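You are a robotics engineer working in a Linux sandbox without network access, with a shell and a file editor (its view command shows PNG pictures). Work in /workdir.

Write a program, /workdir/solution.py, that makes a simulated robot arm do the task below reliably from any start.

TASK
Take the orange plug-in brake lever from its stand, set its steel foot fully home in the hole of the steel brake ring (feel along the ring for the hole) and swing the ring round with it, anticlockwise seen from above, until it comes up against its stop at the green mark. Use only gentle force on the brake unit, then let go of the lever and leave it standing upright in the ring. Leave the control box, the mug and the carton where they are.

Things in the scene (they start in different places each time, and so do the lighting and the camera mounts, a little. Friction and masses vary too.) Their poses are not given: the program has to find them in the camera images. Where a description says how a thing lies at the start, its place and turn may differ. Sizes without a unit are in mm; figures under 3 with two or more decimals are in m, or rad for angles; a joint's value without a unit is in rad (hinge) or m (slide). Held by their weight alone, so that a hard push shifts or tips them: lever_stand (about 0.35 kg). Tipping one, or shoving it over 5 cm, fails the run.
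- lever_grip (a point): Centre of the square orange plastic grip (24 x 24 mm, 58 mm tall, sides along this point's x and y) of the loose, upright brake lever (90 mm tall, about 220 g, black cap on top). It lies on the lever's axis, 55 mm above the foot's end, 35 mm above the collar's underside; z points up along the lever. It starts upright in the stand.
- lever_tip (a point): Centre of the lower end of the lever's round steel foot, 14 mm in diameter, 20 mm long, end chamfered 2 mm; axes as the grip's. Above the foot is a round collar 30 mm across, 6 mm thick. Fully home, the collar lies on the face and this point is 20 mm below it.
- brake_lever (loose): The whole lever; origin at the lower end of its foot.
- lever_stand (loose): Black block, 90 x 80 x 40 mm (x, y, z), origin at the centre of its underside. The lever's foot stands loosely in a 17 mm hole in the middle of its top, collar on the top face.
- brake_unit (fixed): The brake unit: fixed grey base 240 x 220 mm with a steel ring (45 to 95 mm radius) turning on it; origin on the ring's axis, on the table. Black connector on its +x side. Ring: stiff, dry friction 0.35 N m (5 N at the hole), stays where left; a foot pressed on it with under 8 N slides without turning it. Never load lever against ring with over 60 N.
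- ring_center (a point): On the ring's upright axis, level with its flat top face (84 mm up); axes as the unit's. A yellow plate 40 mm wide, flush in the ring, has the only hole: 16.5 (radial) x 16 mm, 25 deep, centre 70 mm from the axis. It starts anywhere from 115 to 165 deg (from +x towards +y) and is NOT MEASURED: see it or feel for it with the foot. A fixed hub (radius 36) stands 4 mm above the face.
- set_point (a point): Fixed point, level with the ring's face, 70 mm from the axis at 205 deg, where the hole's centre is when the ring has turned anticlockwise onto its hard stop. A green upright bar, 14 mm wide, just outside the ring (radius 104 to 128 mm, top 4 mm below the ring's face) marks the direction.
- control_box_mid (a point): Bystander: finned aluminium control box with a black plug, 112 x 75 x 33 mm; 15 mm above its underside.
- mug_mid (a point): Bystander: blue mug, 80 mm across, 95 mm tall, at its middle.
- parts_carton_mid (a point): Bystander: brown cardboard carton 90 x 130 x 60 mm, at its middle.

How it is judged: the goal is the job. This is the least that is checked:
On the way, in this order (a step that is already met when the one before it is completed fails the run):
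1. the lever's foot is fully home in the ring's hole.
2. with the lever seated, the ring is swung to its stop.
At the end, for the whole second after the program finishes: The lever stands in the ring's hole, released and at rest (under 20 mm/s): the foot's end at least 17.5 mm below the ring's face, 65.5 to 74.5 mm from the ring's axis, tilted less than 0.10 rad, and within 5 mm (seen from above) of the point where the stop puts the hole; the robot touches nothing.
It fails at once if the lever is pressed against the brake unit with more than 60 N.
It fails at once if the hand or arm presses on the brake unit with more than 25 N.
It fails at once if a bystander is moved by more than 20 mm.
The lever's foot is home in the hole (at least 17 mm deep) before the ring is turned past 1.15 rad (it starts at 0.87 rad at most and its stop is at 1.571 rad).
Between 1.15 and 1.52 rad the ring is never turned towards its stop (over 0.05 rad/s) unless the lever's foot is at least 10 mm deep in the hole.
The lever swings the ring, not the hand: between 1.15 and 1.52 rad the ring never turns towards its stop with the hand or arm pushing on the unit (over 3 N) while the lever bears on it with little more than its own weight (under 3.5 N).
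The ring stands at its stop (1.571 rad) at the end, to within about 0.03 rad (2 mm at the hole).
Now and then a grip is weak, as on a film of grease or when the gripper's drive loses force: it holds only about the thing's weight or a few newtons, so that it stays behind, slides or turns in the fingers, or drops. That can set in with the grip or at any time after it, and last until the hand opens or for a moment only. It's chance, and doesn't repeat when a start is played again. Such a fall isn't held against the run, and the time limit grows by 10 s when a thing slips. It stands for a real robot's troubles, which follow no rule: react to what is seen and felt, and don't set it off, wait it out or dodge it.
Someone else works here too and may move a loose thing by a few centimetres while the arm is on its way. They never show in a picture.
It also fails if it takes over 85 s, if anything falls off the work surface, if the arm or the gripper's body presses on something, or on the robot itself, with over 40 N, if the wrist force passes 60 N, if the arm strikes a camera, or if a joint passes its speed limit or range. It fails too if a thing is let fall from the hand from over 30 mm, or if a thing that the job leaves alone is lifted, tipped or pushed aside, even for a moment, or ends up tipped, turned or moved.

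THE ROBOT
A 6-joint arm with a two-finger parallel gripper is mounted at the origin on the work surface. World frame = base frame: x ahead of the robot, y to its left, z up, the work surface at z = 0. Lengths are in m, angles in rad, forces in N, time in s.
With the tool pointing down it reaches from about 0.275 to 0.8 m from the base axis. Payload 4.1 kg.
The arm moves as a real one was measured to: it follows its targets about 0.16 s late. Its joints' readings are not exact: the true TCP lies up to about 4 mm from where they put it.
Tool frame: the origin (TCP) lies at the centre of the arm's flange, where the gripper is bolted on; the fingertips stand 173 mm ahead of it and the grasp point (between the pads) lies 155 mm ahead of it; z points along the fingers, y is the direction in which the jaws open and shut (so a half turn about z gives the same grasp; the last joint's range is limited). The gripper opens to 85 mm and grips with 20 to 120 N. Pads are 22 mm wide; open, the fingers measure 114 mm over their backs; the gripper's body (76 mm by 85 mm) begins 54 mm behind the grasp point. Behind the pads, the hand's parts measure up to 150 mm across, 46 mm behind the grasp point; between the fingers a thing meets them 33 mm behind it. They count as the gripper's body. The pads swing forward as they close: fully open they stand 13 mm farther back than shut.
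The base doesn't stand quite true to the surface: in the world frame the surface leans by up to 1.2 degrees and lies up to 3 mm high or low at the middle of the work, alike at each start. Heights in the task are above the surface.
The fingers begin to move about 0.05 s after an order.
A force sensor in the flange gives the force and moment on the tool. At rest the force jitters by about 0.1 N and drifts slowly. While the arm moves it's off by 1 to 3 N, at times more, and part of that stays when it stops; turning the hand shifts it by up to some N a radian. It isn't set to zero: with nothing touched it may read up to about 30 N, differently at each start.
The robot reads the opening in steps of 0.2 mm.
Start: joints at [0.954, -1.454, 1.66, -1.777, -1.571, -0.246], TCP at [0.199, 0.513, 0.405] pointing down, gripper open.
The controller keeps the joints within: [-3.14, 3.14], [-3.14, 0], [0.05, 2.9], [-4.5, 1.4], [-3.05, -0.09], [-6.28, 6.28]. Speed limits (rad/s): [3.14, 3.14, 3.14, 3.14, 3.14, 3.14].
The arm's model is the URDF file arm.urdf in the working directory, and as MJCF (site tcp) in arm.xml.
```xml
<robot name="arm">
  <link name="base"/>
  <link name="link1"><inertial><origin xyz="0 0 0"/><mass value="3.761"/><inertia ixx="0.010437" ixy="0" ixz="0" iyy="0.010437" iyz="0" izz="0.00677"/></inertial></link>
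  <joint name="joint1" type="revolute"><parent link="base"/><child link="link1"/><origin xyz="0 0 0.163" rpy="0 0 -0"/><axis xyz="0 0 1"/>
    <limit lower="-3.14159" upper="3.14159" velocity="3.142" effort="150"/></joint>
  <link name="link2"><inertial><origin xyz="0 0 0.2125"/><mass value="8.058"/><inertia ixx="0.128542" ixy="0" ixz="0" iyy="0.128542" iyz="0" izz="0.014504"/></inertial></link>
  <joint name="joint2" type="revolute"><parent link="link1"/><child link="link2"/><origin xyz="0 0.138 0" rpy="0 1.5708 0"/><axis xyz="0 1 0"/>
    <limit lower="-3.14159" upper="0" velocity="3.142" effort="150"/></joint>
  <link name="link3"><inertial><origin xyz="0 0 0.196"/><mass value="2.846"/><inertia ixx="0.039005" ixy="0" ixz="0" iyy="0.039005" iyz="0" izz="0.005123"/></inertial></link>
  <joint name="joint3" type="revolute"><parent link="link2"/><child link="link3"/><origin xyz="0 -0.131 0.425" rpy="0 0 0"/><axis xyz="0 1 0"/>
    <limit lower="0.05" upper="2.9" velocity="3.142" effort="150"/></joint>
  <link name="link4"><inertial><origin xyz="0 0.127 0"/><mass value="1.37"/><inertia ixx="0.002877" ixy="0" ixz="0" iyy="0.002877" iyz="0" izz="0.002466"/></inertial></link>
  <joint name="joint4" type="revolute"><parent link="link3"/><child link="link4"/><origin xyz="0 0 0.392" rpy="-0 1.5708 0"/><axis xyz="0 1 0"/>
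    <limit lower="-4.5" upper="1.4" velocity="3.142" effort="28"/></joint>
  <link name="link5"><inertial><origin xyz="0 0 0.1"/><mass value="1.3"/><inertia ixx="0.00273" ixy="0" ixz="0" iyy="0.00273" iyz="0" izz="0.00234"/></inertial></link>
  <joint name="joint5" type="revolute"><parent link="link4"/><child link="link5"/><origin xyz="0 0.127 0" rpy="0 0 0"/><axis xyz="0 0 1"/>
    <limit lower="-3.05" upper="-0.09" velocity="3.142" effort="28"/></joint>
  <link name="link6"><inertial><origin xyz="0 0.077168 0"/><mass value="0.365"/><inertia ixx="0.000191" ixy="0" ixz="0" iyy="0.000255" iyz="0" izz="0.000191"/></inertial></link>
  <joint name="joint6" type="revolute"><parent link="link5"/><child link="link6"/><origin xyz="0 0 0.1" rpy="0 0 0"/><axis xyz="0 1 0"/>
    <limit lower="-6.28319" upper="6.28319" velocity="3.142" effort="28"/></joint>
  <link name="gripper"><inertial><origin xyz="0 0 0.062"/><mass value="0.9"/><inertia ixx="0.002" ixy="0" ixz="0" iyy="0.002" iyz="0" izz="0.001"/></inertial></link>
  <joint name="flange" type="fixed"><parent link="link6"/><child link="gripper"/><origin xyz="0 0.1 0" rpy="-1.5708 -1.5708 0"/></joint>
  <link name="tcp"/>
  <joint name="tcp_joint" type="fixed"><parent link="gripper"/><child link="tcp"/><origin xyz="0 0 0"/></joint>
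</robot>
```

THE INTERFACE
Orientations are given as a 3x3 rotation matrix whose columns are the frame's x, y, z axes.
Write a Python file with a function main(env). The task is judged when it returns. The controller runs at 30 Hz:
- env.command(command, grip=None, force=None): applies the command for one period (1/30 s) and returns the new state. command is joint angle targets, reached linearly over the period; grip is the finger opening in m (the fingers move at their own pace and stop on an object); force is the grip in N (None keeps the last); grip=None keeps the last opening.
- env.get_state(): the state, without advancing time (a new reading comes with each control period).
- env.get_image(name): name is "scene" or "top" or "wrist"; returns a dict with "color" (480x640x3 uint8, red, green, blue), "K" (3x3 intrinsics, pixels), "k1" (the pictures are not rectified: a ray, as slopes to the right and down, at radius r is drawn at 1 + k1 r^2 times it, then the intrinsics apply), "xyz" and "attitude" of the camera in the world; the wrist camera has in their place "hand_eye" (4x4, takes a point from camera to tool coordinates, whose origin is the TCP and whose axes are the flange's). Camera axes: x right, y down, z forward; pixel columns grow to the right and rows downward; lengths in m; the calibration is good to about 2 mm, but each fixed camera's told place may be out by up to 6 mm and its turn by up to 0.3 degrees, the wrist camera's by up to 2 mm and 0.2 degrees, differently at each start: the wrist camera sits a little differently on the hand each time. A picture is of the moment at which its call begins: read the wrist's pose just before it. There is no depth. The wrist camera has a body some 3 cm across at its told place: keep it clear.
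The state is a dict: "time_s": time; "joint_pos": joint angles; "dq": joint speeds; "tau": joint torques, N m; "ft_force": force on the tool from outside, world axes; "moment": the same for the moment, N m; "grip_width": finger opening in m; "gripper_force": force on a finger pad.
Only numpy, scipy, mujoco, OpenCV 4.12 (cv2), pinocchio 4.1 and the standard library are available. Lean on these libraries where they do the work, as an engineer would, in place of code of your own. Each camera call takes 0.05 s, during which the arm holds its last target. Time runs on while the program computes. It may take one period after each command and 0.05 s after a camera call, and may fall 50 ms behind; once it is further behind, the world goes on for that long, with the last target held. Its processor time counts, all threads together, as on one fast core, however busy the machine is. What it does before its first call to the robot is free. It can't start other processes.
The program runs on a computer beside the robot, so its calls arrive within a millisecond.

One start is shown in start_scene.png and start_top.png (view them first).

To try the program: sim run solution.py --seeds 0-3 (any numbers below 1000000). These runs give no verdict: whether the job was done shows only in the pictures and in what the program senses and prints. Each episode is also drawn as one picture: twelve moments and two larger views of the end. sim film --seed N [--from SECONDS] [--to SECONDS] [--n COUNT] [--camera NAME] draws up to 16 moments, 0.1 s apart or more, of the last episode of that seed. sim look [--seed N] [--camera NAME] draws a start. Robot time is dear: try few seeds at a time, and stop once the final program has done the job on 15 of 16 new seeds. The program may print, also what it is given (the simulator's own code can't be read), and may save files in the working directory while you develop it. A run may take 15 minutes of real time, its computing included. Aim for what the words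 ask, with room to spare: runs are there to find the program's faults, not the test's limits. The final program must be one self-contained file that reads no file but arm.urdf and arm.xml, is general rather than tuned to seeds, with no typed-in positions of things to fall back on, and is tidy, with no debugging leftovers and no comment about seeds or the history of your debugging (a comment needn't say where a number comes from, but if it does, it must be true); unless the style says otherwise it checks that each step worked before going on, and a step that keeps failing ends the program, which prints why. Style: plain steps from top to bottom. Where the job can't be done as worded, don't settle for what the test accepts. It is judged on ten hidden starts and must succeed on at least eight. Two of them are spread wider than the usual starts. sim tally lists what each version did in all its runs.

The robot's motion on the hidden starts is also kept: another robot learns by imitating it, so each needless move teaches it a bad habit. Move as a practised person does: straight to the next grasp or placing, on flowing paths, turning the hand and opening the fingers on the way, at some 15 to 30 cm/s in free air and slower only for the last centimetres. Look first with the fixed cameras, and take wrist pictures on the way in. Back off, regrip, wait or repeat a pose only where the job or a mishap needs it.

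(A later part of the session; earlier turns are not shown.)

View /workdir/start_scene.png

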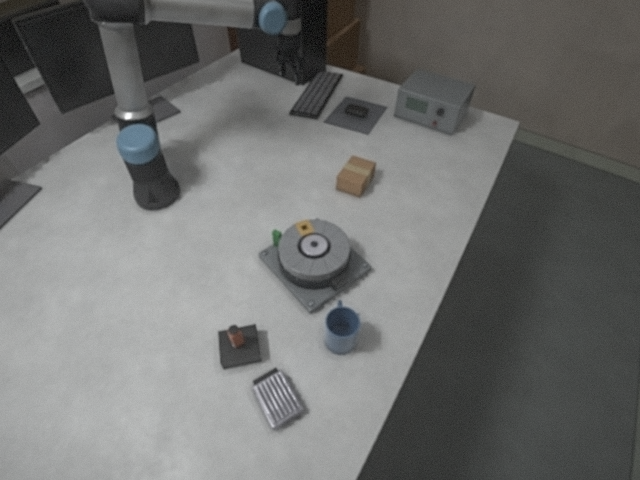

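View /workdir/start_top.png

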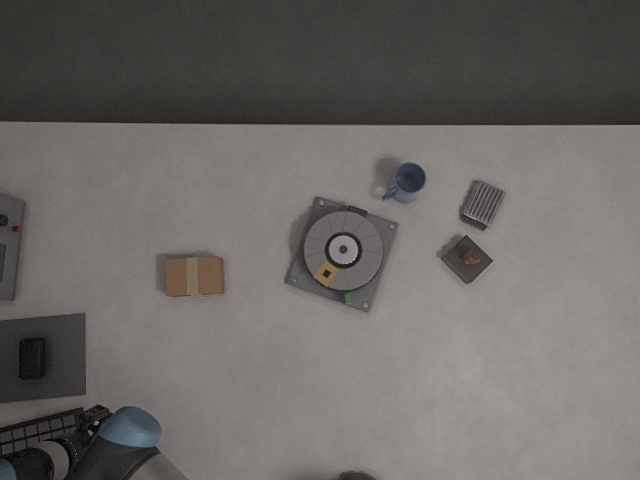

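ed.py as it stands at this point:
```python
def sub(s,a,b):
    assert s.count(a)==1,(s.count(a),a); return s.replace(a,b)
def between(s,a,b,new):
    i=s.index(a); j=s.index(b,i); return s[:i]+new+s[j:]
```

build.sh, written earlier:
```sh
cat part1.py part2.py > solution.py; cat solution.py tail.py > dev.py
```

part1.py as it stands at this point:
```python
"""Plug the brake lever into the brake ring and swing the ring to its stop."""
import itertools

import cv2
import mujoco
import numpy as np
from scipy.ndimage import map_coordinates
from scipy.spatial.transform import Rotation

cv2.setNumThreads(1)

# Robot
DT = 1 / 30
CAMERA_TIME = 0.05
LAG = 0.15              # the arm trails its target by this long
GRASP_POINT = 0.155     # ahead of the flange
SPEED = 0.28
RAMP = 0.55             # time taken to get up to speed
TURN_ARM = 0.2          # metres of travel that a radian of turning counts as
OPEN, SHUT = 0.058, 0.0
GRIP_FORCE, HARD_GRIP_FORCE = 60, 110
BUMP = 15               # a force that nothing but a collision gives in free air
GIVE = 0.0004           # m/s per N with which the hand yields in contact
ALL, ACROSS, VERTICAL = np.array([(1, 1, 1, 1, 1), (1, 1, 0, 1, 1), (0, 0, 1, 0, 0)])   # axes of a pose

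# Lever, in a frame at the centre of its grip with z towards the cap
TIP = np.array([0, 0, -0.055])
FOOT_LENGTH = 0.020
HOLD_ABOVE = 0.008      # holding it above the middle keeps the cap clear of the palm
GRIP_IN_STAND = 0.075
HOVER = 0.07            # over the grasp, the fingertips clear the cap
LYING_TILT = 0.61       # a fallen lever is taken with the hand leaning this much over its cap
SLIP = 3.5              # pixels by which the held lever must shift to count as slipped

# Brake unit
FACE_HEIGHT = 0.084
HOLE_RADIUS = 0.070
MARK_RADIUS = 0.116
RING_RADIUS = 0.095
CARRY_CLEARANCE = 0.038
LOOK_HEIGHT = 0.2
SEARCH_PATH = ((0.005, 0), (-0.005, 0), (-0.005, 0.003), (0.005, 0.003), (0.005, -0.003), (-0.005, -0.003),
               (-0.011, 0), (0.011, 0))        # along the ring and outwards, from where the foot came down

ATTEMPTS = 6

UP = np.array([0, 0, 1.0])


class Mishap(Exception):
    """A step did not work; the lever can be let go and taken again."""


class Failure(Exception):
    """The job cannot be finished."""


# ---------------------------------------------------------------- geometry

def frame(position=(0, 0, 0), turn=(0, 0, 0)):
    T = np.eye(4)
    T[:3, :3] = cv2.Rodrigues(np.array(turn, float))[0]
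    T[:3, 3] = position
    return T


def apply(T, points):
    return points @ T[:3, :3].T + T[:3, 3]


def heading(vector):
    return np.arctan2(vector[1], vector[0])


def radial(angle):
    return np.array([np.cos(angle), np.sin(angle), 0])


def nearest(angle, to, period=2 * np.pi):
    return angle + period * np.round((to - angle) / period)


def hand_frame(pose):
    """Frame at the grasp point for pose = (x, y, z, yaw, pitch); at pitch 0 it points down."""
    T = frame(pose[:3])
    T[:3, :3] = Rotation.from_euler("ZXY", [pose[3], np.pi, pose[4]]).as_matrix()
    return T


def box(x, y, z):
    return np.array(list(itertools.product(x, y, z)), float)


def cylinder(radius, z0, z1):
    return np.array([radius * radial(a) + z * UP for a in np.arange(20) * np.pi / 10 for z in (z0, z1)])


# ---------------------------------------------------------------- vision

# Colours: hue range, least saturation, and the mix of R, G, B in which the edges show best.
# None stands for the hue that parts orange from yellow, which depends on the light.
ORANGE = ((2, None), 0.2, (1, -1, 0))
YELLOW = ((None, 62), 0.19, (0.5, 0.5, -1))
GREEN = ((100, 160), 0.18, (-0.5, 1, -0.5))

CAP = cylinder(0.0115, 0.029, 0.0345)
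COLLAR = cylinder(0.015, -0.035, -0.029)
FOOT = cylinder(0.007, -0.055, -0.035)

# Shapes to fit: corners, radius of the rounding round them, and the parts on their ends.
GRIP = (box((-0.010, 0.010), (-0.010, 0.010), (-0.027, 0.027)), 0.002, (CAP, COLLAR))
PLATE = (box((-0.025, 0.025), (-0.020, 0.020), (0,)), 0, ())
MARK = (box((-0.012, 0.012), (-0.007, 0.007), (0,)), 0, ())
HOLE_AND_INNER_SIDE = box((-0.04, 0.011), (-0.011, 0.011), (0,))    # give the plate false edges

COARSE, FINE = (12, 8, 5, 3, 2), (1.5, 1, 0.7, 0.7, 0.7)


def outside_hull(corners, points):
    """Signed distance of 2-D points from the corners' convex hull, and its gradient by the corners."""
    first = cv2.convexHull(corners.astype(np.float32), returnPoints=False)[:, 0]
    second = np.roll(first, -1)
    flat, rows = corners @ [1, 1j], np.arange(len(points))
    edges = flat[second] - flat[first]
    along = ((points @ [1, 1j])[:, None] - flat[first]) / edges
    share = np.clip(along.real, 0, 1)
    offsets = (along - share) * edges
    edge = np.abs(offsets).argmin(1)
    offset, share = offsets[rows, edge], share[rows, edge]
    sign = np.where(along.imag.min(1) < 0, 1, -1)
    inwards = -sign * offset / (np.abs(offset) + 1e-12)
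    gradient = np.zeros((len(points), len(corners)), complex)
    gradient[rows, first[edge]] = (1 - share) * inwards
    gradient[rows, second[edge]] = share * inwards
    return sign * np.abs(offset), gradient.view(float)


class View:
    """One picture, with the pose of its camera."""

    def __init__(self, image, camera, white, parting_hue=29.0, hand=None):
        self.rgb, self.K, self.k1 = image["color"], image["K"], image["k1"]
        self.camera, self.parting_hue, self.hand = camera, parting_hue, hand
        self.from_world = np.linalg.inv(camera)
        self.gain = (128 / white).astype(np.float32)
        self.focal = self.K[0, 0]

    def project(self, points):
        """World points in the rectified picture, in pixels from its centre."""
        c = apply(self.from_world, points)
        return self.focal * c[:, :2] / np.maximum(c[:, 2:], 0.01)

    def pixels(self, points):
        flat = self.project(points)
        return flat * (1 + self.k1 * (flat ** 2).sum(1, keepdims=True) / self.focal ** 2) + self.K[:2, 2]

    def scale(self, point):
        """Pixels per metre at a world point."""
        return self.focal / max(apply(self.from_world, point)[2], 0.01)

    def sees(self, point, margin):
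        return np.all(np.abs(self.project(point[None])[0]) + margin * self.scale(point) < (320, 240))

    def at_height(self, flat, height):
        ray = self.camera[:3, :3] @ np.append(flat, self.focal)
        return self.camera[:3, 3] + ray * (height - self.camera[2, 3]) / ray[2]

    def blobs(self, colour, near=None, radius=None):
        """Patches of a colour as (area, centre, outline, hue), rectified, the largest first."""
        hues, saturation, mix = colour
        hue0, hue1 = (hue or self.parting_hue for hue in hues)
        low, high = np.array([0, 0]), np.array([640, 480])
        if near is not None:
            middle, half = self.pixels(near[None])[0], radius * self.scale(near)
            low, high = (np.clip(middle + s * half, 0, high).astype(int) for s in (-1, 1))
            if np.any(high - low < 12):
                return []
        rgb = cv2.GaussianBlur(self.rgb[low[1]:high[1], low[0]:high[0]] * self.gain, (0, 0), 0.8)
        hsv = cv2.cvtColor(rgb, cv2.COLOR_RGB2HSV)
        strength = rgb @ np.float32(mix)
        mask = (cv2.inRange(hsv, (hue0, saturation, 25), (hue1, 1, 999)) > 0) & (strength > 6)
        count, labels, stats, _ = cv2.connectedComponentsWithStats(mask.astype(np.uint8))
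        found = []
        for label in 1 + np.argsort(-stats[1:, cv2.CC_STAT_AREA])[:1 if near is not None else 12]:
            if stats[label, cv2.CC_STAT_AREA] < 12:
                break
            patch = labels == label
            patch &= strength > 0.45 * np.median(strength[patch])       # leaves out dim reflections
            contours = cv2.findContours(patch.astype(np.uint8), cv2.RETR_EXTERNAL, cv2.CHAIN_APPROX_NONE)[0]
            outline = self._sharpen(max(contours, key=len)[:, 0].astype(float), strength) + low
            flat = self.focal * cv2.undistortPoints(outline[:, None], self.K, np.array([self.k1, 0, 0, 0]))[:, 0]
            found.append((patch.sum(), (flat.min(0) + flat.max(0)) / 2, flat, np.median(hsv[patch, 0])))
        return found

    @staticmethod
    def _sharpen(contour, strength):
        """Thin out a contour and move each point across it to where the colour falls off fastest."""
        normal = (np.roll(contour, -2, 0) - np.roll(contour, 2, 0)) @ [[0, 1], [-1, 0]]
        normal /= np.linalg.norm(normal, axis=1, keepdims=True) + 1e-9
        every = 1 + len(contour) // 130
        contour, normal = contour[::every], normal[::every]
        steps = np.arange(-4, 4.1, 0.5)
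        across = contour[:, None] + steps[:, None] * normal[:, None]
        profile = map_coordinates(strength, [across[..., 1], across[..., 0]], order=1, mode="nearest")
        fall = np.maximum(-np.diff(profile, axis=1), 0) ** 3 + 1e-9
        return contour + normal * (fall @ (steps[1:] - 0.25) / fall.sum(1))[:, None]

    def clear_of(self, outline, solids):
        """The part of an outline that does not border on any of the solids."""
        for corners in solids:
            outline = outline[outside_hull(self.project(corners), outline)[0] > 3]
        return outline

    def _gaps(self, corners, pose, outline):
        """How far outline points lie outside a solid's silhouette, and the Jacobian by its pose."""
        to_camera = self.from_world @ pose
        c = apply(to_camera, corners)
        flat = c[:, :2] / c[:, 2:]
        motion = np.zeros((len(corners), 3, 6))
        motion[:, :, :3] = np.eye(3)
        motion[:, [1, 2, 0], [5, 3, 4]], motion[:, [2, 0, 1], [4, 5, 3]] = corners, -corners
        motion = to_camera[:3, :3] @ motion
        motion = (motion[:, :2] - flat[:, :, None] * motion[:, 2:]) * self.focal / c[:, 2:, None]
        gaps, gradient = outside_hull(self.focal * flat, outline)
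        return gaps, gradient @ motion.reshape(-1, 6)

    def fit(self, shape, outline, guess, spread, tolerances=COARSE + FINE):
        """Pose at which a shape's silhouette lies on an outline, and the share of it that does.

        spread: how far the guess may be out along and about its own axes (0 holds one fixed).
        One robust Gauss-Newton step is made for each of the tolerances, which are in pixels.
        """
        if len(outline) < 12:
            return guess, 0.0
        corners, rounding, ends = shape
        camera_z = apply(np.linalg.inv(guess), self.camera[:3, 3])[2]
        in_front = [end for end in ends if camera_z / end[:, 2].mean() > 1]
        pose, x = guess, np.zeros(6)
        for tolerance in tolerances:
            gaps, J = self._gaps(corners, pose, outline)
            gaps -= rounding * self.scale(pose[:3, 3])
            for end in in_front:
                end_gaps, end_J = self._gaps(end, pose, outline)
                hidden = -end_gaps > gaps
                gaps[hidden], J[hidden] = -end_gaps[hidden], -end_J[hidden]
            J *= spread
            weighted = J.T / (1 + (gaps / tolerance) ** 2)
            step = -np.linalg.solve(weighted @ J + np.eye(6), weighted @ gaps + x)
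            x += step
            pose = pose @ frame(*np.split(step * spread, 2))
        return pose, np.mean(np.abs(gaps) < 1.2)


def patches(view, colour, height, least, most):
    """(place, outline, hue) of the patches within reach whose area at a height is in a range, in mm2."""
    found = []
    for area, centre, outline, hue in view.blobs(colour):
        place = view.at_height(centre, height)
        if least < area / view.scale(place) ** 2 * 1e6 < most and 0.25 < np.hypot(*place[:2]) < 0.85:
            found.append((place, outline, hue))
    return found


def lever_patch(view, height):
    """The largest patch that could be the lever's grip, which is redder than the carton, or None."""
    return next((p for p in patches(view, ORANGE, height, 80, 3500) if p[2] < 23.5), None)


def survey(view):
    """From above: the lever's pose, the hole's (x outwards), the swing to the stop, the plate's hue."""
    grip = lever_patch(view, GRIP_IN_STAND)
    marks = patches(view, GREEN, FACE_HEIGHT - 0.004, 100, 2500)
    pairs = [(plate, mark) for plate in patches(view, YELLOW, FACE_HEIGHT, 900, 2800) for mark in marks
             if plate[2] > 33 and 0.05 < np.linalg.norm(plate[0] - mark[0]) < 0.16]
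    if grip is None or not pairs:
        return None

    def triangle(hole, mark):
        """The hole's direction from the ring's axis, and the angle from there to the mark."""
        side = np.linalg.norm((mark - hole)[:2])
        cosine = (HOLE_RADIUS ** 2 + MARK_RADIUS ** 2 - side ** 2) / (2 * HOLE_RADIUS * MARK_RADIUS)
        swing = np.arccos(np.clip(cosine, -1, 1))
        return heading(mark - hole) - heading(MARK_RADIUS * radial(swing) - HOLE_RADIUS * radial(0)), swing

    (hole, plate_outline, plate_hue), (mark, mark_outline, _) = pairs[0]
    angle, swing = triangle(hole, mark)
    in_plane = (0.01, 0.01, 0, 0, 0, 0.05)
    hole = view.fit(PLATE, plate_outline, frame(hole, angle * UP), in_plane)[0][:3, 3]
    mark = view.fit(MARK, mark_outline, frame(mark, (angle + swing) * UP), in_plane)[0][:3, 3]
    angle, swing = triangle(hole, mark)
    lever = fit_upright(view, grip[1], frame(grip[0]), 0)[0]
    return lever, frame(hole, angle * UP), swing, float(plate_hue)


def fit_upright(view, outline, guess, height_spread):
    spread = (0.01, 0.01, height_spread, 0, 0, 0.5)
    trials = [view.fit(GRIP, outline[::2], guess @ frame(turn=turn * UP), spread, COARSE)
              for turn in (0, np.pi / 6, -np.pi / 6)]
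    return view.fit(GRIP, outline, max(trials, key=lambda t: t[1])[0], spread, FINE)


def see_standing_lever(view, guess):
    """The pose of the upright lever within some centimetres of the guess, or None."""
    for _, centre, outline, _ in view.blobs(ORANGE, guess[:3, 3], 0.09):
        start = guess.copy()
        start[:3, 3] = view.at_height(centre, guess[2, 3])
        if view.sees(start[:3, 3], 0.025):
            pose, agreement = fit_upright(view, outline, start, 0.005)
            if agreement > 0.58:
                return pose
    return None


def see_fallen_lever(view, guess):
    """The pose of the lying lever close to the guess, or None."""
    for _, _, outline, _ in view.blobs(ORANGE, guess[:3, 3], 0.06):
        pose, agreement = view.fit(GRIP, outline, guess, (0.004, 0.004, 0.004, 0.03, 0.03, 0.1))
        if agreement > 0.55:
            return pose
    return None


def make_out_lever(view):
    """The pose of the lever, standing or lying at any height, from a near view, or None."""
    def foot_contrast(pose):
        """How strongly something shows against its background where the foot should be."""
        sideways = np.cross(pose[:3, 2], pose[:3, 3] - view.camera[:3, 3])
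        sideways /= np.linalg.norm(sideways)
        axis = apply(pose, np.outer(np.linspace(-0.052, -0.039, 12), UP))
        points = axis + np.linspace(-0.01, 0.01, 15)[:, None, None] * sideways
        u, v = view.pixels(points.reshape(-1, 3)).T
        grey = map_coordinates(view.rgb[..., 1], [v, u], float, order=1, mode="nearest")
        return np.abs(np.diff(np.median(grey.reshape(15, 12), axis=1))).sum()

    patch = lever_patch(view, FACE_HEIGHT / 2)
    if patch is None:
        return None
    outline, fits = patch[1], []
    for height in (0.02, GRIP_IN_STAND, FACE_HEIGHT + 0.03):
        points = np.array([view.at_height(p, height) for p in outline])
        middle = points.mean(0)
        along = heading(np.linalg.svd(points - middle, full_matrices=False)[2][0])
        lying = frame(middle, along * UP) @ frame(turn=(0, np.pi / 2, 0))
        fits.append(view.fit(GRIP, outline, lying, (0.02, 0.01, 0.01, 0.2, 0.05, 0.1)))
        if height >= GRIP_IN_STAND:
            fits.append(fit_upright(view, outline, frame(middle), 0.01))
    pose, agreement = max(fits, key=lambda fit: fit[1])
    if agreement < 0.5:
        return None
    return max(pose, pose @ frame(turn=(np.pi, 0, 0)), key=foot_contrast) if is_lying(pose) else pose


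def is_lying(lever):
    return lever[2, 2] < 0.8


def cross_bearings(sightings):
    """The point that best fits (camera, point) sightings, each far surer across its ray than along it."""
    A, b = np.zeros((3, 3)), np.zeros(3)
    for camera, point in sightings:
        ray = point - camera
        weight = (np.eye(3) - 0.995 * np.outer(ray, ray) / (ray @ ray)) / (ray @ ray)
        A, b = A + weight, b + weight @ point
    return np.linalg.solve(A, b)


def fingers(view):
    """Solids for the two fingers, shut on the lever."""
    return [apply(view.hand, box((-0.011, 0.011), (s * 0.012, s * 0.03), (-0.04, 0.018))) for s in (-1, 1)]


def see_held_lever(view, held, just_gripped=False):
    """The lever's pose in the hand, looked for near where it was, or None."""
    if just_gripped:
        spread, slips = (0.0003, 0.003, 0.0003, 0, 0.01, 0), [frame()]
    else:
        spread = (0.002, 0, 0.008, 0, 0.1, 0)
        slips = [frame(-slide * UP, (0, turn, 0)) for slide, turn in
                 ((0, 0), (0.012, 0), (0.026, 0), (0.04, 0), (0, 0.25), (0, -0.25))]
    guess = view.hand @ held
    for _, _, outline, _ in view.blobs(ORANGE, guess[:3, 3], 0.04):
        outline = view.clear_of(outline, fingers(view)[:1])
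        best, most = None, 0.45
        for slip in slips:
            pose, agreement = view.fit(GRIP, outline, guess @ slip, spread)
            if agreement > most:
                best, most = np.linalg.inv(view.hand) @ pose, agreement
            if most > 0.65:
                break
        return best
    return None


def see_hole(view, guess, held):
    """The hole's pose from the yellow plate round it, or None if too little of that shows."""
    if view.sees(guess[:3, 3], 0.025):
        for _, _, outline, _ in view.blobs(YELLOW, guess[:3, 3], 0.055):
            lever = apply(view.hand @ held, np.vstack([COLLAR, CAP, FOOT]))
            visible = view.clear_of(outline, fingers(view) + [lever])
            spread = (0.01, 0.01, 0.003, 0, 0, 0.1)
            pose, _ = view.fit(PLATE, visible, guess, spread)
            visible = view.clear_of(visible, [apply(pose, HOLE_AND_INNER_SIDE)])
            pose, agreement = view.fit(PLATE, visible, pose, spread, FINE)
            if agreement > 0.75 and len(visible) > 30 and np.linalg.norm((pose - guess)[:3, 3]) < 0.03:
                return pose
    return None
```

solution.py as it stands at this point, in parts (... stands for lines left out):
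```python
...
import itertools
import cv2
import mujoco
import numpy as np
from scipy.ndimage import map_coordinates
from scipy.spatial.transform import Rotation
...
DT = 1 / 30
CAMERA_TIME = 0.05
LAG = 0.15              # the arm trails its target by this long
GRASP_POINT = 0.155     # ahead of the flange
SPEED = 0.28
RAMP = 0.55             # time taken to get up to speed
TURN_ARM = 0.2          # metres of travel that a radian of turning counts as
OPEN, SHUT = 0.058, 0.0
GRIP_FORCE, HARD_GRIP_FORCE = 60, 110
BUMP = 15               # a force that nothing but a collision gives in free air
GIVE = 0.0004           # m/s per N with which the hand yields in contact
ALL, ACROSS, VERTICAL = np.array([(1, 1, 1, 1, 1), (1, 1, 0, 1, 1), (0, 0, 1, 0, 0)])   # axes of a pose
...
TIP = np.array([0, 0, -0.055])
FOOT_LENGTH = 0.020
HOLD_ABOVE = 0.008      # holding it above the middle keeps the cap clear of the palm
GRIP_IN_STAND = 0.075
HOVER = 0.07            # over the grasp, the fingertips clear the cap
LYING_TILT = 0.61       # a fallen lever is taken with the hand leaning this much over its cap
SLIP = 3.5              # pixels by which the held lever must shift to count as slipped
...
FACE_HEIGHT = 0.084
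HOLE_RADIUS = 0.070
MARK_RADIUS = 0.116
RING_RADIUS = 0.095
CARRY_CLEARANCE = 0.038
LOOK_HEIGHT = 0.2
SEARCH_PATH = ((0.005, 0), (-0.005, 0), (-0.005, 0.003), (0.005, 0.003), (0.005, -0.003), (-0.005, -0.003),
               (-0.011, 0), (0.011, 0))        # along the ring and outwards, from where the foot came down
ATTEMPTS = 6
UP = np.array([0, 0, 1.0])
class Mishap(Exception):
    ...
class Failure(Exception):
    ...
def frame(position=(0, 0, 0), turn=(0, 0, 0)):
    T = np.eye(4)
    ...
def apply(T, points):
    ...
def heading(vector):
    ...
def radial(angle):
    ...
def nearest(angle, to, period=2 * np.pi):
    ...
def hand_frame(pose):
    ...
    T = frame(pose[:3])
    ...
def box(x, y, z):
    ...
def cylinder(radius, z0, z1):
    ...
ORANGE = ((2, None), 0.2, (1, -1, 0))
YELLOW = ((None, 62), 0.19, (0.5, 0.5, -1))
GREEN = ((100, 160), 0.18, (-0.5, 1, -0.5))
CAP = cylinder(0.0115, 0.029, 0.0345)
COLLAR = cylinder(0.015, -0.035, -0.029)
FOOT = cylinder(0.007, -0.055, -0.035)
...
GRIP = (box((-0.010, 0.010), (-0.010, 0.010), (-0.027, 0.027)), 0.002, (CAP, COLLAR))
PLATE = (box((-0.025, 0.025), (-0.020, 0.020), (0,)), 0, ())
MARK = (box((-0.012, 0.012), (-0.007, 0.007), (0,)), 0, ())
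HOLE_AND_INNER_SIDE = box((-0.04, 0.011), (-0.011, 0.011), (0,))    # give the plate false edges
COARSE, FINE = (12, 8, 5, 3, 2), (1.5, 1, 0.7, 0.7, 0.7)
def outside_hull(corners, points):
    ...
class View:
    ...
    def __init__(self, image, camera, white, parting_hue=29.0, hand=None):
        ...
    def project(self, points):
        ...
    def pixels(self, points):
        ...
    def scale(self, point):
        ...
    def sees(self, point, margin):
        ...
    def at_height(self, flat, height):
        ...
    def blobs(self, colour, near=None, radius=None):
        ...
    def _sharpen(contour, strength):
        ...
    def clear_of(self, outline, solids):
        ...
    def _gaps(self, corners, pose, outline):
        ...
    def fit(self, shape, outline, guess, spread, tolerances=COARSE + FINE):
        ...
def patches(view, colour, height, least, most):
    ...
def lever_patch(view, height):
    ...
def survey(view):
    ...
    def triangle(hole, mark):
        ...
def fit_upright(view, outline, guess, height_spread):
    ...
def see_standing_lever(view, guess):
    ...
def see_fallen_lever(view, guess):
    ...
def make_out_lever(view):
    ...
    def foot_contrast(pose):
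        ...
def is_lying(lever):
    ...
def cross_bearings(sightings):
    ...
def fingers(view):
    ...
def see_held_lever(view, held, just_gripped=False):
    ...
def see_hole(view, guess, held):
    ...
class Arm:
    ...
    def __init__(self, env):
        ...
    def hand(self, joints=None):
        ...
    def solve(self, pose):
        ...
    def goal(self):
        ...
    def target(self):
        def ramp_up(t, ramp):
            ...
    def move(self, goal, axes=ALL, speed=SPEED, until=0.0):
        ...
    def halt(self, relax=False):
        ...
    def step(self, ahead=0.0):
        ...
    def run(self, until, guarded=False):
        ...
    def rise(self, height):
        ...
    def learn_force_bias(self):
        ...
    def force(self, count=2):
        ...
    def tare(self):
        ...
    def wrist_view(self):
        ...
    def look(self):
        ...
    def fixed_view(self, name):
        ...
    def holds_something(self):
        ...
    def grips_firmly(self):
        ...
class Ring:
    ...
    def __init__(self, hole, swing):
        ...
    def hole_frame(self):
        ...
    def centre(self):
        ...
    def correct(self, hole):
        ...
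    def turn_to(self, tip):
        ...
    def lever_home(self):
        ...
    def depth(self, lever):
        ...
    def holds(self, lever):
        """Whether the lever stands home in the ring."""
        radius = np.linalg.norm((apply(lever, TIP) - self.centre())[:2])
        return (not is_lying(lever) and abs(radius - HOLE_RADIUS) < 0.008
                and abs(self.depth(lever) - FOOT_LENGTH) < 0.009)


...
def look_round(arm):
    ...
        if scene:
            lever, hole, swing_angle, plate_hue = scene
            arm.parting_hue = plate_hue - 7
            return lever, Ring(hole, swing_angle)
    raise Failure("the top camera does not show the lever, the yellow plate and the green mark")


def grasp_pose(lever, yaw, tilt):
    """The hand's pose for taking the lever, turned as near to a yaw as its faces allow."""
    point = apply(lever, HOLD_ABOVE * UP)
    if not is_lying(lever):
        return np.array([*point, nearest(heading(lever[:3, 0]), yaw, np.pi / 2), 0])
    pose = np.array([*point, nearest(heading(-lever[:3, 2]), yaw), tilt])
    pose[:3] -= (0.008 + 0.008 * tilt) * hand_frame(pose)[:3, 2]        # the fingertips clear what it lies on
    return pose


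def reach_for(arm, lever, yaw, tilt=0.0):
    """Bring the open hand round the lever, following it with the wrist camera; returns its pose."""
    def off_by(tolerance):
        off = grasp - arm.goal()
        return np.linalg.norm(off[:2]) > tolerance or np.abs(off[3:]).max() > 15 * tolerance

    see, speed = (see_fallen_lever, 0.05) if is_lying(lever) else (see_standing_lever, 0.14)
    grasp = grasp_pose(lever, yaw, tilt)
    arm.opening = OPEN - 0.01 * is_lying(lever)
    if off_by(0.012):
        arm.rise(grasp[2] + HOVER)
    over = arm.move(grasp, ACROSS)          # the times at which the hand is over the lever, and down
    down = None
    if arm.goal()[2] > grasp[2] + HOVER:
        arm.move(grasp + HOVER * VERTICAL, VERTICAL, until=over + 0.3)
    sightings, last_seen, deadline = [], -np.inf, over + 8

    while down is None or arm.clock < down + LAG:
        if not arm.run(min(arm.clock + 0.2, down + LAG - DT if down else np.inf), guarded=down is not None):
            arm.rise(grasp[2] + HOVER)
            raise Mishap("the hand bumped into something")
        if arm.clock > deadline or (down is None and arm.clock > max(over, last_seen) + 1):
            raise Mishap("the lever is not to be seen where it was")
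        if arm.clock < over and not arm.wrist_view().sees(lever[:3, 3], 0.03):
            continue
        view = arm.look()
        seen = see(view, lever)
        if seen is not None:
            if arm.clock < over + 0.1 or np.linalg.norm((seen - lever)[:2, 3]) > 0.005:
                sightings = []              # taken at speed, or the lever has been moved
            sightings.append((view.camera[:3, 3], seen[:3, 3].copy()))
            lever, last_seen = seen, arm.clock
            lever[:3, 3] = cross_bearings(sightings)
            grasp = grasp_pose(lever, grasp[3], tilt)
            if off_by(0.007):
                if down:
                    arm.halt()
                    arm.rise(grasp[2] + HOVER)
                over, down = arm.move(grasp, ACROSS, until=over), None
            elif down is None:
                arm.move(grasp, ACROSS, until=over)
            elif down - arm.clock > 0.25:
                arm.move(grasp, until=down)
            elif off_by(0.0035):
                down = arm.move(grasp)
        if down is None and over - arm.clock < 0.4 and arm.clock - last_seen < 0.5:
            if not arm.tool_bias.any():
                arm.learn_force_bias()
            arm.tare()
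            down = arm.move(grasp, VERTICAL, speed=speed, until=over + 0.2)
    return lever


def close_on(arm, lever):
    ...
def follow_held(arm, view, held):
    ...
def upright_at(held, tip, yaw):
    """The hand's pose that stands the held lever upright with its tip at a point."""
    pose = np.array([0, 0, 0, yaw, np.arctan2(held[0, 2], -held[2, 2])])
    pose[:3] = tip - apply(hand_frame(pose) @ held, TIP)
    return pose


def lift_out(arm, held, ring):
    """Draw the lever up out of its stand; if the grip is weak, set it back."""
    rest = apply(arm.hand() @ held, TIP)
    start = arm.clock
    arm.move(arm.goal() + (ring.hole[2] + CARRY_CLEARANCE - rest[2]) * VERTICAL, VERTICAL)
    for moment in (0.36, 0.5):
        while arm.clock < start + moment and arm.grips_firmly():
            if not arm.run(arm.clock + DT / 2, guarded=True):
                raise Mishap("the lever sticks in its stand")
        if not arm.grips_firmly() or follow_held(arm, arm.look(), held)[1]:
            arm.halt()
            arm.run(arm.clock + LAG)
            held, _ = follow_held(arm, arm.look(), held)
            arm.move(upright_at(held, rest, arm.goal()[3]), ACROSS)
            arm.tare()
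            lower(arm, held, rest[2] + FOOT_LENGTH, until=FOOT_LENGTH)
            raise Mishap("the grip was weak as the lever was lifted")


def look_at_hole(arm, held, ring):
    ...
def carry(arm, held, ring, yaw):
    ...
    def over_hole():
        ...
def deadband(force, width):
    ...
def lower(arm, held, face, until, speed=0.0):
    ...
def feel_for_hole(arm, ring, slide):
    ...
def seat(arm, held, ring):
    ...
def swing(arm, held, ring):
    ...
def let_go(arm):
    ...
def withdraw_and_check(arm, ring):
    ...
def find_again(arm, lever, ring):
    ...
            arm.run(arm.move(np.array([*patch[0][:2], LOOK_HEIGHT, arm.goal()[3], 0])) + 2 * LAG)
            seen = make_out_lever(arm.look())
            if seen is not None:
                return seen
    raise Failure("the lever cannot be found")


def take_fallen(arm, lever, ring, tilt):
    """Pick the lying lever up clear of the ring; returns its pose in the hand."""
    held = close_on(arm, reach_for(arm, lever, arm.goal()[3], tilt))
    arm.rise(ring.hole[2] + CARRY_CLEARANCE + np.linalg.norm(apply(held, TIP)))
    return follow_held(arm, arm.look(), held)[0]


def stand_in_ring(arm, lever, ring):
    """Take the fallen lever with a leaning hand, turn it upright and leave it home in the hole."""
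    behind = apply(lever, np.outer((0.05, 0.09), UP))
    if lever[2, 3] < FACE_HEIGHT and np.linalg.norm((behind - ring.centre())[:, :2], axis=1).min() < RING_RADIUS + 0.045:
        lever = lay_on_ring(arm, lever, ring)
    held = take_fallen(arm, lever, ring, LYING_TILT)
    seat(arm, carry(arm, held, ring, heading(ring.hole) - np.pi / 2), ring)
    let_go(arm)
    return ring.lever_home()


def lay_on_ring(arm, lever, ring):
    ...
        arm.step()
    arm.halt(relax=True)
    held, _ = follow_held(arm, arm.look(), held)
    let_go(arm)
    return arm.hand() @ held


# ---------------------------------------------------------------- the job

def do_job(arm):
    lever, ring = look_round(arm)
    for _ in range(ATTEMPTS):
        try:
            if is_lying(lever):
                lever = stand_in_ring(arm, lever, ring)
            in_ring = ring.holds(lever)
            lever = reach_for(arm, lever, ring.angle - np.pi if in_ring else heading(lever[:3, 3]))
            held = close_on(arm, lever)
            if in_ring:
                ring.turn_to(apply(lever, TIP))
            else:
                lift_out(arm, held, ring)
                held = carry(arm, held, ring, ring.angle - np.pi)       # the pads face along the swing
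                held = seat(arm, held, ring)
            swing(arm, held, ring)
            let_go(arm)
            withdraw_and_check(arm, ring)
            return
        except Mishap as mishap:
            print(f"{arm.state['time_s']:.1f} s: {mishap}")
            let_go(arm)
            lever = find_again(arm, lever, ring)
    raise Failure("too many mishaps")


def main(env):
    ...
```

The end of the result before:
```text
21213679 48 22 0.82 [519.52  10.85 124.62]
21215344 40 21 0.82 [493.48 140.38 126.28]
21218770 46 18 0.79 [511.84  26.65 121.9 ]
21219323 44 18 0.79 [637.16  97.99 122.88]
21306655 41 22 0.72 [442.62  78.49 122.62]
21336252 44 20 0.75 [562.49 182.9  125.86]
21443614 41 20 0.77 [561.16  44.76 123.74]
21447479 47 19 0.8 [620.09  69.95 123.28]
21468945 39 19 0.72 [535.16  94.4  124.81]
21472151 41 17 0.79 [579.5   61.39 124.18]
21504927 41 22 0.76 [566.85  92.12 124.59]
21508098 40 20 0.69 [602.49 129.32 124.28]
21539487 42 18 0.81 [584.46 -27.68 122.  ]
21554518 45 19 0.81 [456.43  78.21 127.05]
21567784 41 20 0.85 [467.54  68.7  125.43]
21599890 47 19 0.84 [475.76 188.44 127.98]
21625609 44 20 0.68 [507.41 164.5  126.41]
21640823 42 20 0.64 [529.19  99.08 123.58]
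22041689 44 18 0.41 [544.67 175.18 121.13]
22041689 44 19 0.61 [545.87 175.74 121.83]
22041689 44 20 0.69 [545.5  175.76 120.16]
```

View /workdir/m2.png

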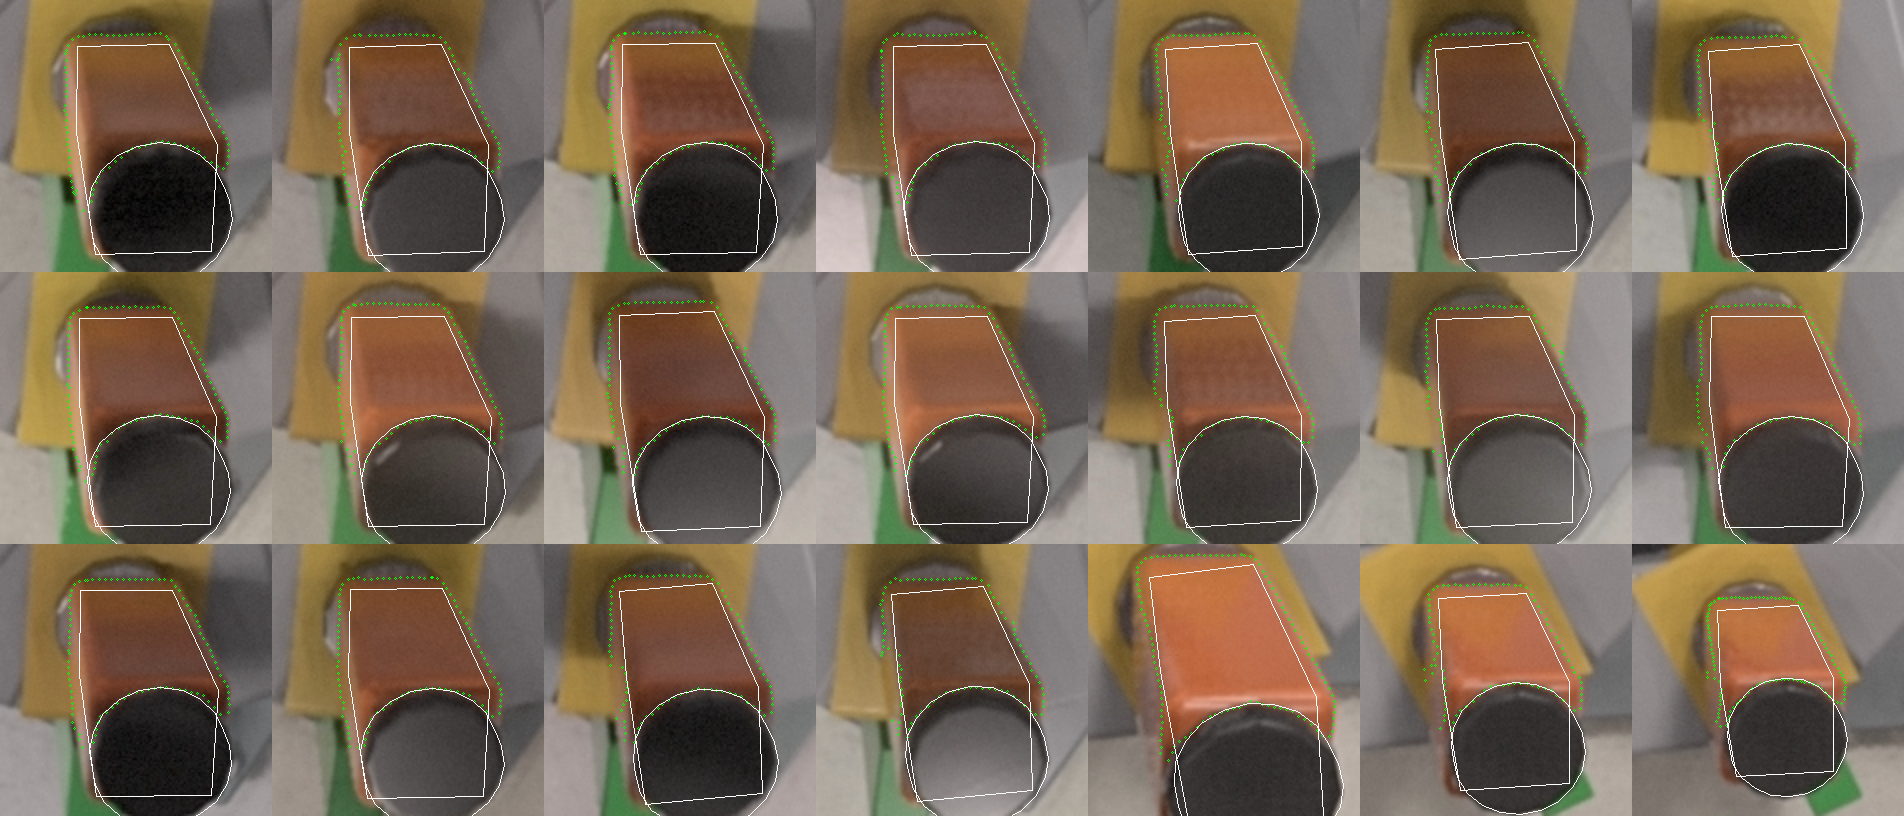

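```bash
cd /workdir; python3 - <<'E'
from ed import *
s=open('part1.py').read()
s=sub(s,"np.mean(np.abs(gaps) < 1.2)","np.mean(np.abs(gaps) < max(1.2, 0.0006 * self.scale(pose[:3, 3])))")
s=sub(s,"agreement > 0.58","agreement > 0.55")
s=sub(s,"BUMP = 15 ","BUMP = 10 ")
s=sub(s,"LOOK_HEIGHT = 0.2\n","SAFE_HEIGHT = 0.135     # of the grasp point, for the fingertips to clear everything\nLOOK_HEIGHT = 0.2\n")
open('part1.py','w').write(s)
s=open('part2.py').read()
s=sub(s,"abs(self.depth(lever) - FOOT_LENGTH) < 0.009)","0.013 < self.depth(lever) < 0.032)")
s=sub(s,'''def grasp_pose(lever, yaw, tilt):
    """The hand's pose for taking the lever, turned as near to a yaw as its faces allow."""
    point = apply(lever, HOLD_ABOVE * UP)
''','''def grasp_pose(lever, yaw, tilt, along):
    """The hand's pose for taking the lever at a point along it, turned as near to a yaw as it allows."""
    point = apply(lever, along * UP)
''')
s=sub(s,"def reach_for(arm, lever, yaw, tilt=0.0):","def reach_for(arm, lever, yaw, tilt=0.0, along=HOLD_ABOVE):")
s=sub(s,"""    see, speed = (see_fallen_lever, 0.05) if is_lying(lever) else (see_standing_lever, 0.14)
    grasp = grasp_pose(lever, yaw, tilt)
    arm.opening = OPEN - 0.01 * is_lying(lever)
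    if off_by(0.012):
        arm.rise(grasp[2] + HOVER)
""","""    if is_lying(lever):
        see, speed, arm.opening = see_fallen_lever, 0.025, 0.038
    else:
        see, speed, arm.opening = see_standing_lever, 0.14, OPEN
    grasp = grasp_pose(lever, yaw, tilt, along)
    hover = max(grasp[2] + HOVER, SAFE_HEIGHT)
    if off_by(0.012):
        arm.rise(hover)
""")
s=sub(s,"""    if arm.goal()[2] > grasp[2] + HOVER:
        arm.move(grasp + HOVER * VERTICAL, VERTICAL, until=over + 0.3)""","""    if arm.goal()[2] > hover:
        arm.move(hover * VERTICAL, VERTICAL, until=over + 0.3)""")
s=s.replace("arm.rise(grasp[2] + HOVER)","arm.rise(hover)")
s=sub(s,"grasp_pose(lever, grasp[3], tilt)","grasp_pose(lever, grasp[3], tilt, along)")
s=sub(s,"-np.inf, over + 8","-np.inf, over + 12")
s=sub(s,"""            if off_by(0.007):
                if down:""","""            if off_by(0.007):
                if down:""")
s=between(s,"def take_fallen","# ---------------------------------------------------------------- the job",'''def clearance(pose, ring, stand):
    """Roughly, the room between the hand at a pose and the ring and the stand, taken as upright cylinders."""
    fingertips = box((-0.011, 0.011), (-0.03, 0.03), (0.018,))
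    knuckles = box((-0.018, 0.018), (-0.062, 0.062), (-0.046,))
    body = box((-0.038, 0.038), (-0.042, 0, 0.042), (-0.054,))
    points = apply(hand_frame(pose), np.vstack([fingertips, knuckles, body]))
    return min(np.maximum(np.linalg.norm((points - centre)[:, :2], axis=1) - radius, points[:, 2] - top).min()
               for centre, radius, top in ((ring.centre(), RING_RADIUS, ring.hole[2]), (stand, 0.055, 0.04)))


def take_fallen(arm, lever, ring, tilt, along):
    """Pick the lying lever up clear of the ring; returns its pose in the hand."""
    held = close_on(arm, reach_for(arm, lever, arm.goal()[3], tilt, along))
    arm.rise(ring.hole[2] + CARRY_CLEARANCE + np.linalg.norm(apply(held, TIP)))
    return follow_held(arm, arm.look(), held)[0]


def lay_on_ring(arm, held, ring):
    """Lay the lever, held level, on the ring's face beyond the mark; returns its pose."""
    angle = ring.stop + 0.6
    pose = np.array([0, 0, 0, angle - 3 * np.pi / 2, 0])
    pose[:3] = ring.centre() + HOLE_RADIUS * radial(angle) + 0.025 * UP - (hand_frame(pose) @ held)[:3, 3]
    arm.run(arm.move(pose, ACROSS) - 0.2)
    arm.run(arm.move(pose, VERTICAL, speed=0.1) + LAG)
    arm.tare()
    end = arm.move(pose - 0.02 * VERTICAL, VERTICAL, speed=0.012)
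    while arm.clock < end and arm.force()[2] < 3:
        arm.step()
    arm.halt(relax=True)
    held, _ = follow_held(arm, arm.look(), held)
    let_go(arm)
    return arm.hand() @ held


def stand_in_ring(arm, lever, ring, stand, untried):
    """Take the fallen lever with a leaning hand, turn it upright and leave it home in the hole.

    Where there is no room to lean, it is first moved onto the ring with the hand upright,
    held at the roomiest of the untried points along it.
    """
    def room(tilt, along):
        return clearance(grasp_pose(lever, 0, tilt, along), ring, stand)

    if lever[2, 3] < FACE_HEIGHT and room(LYING_TILT, HOLD_ABOVE) < 0.012:
        along = max(untried, key=lambda a: min(room(0, a), 0.01), default=None)
        if along is None or room(0, along) < -0.02:
            raise Failure("the lever has fallen where the hand cannot get at it")
        untried.remove(along)
        lever = lay_on_ring(arm, take_fallen(arm, lever, ring, 0, along), ring)
    held = take_fallen(arm, lever, ring, LYING_TILT, HOLD_ABOVE)
    seat(arm, carry(arm, held, ring, heading(ring.hole) - np.pi / 2), ring)
    let_go(arm)
    return ring.lever_home()


''')
s=sub(s,"""    lever, ring = look_round(arm)
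""","""    lever, ring = look_round(arm)
    stand, untried = lever[:3, 3], [0.0, -0.016, 0.02]
""")
s=sub(s,"stand_in_ring(arm, lever, ring)\n            in_ring","stand_in_ring(arm, lever, ring, stand, untried)\n            in_ring")
s=sub(s,"""                lift_out(arm, held, ring)
""","""                stand = lever[:3, 3]
                lift_out(arm, held, ring)
""")
open('part2.py','w').write(s)
E
sh build.sh; (cat dev.py; echo DELAY=0.6; cat inj_drop.py) > dev_drop.py; sim run dev_drop.py --seeds 21,22,24 | grep -v drawn;  (cat dev.py; echo DELAY=1.1; cat inj_drop.py) > dev_drop.py; sim run dev_drop.py --seeds 25-27 | grep -v drawn
```

```text
seed 21: ran (20.23 s, 0.27 s of it while the program computed)
  peaks (forces smoothed over 0.04 s; joint_speed as a share of its limit): {'wrist_N': 11.16, 'joint_speed': 0.54}
  printed:
    6.1 s: the lever has shifted in the fingers
    6.5 s: the lever is no longer in the hand
    16.2 s: the hand bumped into something
    giving up: the lever has fallen where the hand cannot get at it
    d/r_22225901.pkl reach@0.0 close@4.4 lift_@4.8 carry@5.4 let_g@6.5 find_@7.0 take_@9.5 reach@9.5 let_g@16.2 find_@16.5 miss: [('stan', 7.0), ('stan', 7.0), ('stan', 16.5)] holes 0
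seed 22: ran (41.56 s, 0.09 s of it while the program computed)
  peaks (forces smoothed over 0.04 s; joint_speed as a share of its limit): {'wrist_N': 17.12, 'joint_speed': 0.56}
  printed:
    6.3 s: the lever is no longer in the hand
    28.4 s: the lever has shifted in the fingers
    29.1 s: the lever has shifted in the fingers
    done: the lever stands 22 mm deep, +0.03 rad from the mark
    d/r_22314716.pkl reach@0.0 close@4.2 lift_@4.6 carry@5.2 let_g@6.3 find_@6.8 take_@9.2 reach@9.2 close@16.1 lay_o@17.2 let_g@21.4 take_@21.8 reach@21.8 close@26.4 carry@27.4 seat@29.4 lower@29.4 lower@29.6 let_g@31.8 reach@32.1 close@35.7 swing@36.1 let_g@38.6 withd@39.0 miss: [('stan', 6.8), ('stan', 6.8), ('stan', 35.4), ('stan', 35.7)] holes 2
seed 24: ran (48.15 s, 0.1 s of it while the program computed)
  peaks (forces smoothed over 0.04 s; joint_speed as a share of its limit): {'wrist_N': 16.08, 'joint_speed': 0.48}
  printed:
    6.7 s: the lever is no longer in the hand
    17.7 s: the lever has shifted in the fingers
    19.3 s: the foot stops -1 mm deep: feeling for the way in
    28.7 s: the lever is home, but the grip on it is weak
    32.1 s: the lever is not to be seen where it was
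    35.9 s: the lever is not to be seen where it was
    41.6 s: the lever sticks in its stand
    giving up: the lever cannot be found
    d/r_22358510.pkl reach@0.0 close@4.7 lift_@5.1 carry@5.7 let_g@6.7 find_@7.3 take_@9.3 reach@9.3 close@15.4 carry@16.6 seat@18.2 lower@18.2 lower@18.4 feel_@19.3 lower@27.6 let_g@28.7 find_@29.1 reach@29.1 let_g@32.1 find_@32.2 reach@34.0 let_g@35.9 find_@36.0 reach@39.0 close@41.2 lift_@41.5 let_g@41.6 find_@42.0 miss: [('stan', 7.3), ('stan', 7.3), ('stan', 29.9), ('stan', 30.1), ('stan', 30.4), ('stan', 30.7), ('stan', 31.0), ('stan', 31.3), ('stan', 31.6), ('stan', 31.8), ('stan', 32.2), ('stan', 32.2), ('stan', 34.3), ('stan', 34.6), ('stan', 34.9), ('stan', 35.2), ('stan', 35.6), ('stan', 36.0), ('stan', 36.0), ('stan', 39.3), ('stan', 40.5), ('stan', 40.9), ('stan', 41.2), ('held', 41.5), ('stan', 42.0), ('stan', 42.0)] holes 2
3 run
seed 25: ran (48.55 s)
  peaks (forces smoothed over 0.04 s; joint_speed as a share of its limit): {'wrist_N': 8.25, 'joint_speed': 0.4}
  printed:
    7.4 s: the lever has shifted in the fingers
    7.6 s: the lever has shifted in the fingers
    9.7 s: the foot stops 2 mm deep: feeling for the way in
    21.1 s: the lever has shifted in the fingers
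    21.3 s: the lever has shifted in the fingers
    22.8 s: the foot stops 3 mm deep: feeling for the way in
    34.5 s: the lever has shifted in the fingers
    35.6 s: the foot stops 3 mm deep: feeling for the way in
    giving up: the foot would not go into the hole
    d/r_22574527.pkl reach@0.0 close@5.1 lift_@5.5 carry@6.1 seat@8.3 lower@8.3 lower@8.6 feel_@9.7 carry@21.0 lower@21.5 lower@21.8 feel_@22.8 carry@34.1 lower@34.2 lower@34.5 feel_@35.6 carry@47.0 miss: [] holes 12
seed 26: ran (41.03 s, 0.07 s of it while the program computed)
  peaks (forces smoothed over 0.04 s; joint_speed as a share of its limit): {'wrist_N': 17.95, 'joint_speed': 0.59}
  printed:
    6.9 s: the lever is no longer in the hand
    18.5 s: the lever has shifted in the fingers
    19.2 s: the lever has shifted in the fingers
    19.5 s: the lever has shifted in the fingers
    19.9 s: the lever has shifted in the fingers
    21.2 s: the foot stops -1 mm deep: feeling for the way in
    29.0 s: the lever is home, but the grip on it is weak
    done: the lever stands 18 mm deep, +0.05 rad from the mark
    d/r_22634755.pkl reach@0.0 close@4.2 lift_@4.5 carry@5.1 let_g@6.9 find_@7.4 take_@10.0 reach@10.0 close@16.5 carry@17.8 seat@20.1 lower@20.1 lower@20.4 feel_@21.2 lower@27.9 let_g@29.0 find_@29.4 reach@29.4 close@35.0 swing@35.4 let_g@38.1 withd@38.5 miss: [('held', 6.5), ('stan', 7.5), ('stan', 7.5), ('held', 20.1), ('stan', 30.2), ('stan', 30.5)] holes 3
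seed 27: ran (46.08 s)
  peaks (forces smoothed over 0.04 s; joint_speed as a share of its limit): {'wrist_N': 47.38, 'joint_speed': 0.25}
  printed:
    5.5 s: the grip was weak as the lever was lifted
    9.4 s: the foot stops -35 mm deep: feeling for the way in
    21.1 s: the foot stops -35 mm deep: feeling for the way in
    33.0 s: the foot stops -33 mm deep: feeling for the way in
    giving up: the foot would not go into the hole
    d/r_22571956.pkl reach@0.0 close@4.5 lift_@4.8 lower@5.3 let_g@5.5 find_@5.8 reach@5.8 close@6.7 lift_@7.1 carry@7.7 seat@9.1 lower@9.1 lower@9.3 feel_@9.4 carry@20.6 lower@20.8 lower@21.1 feel_@21.1 carry@32.5 lower@32.6 lower@32.9 feel_@33.0 carry@44.6 miss: [('stan', 5.8), ('held', 9.1), ('held', 9.3), ('held', 9.4), ('held', 20.8), ('held', 21.1), ('held', 21.1), ('held', 32.6), ('held', 32.9), ('held', 33.0), ('held', 44.7)] holes 8
3 run
```

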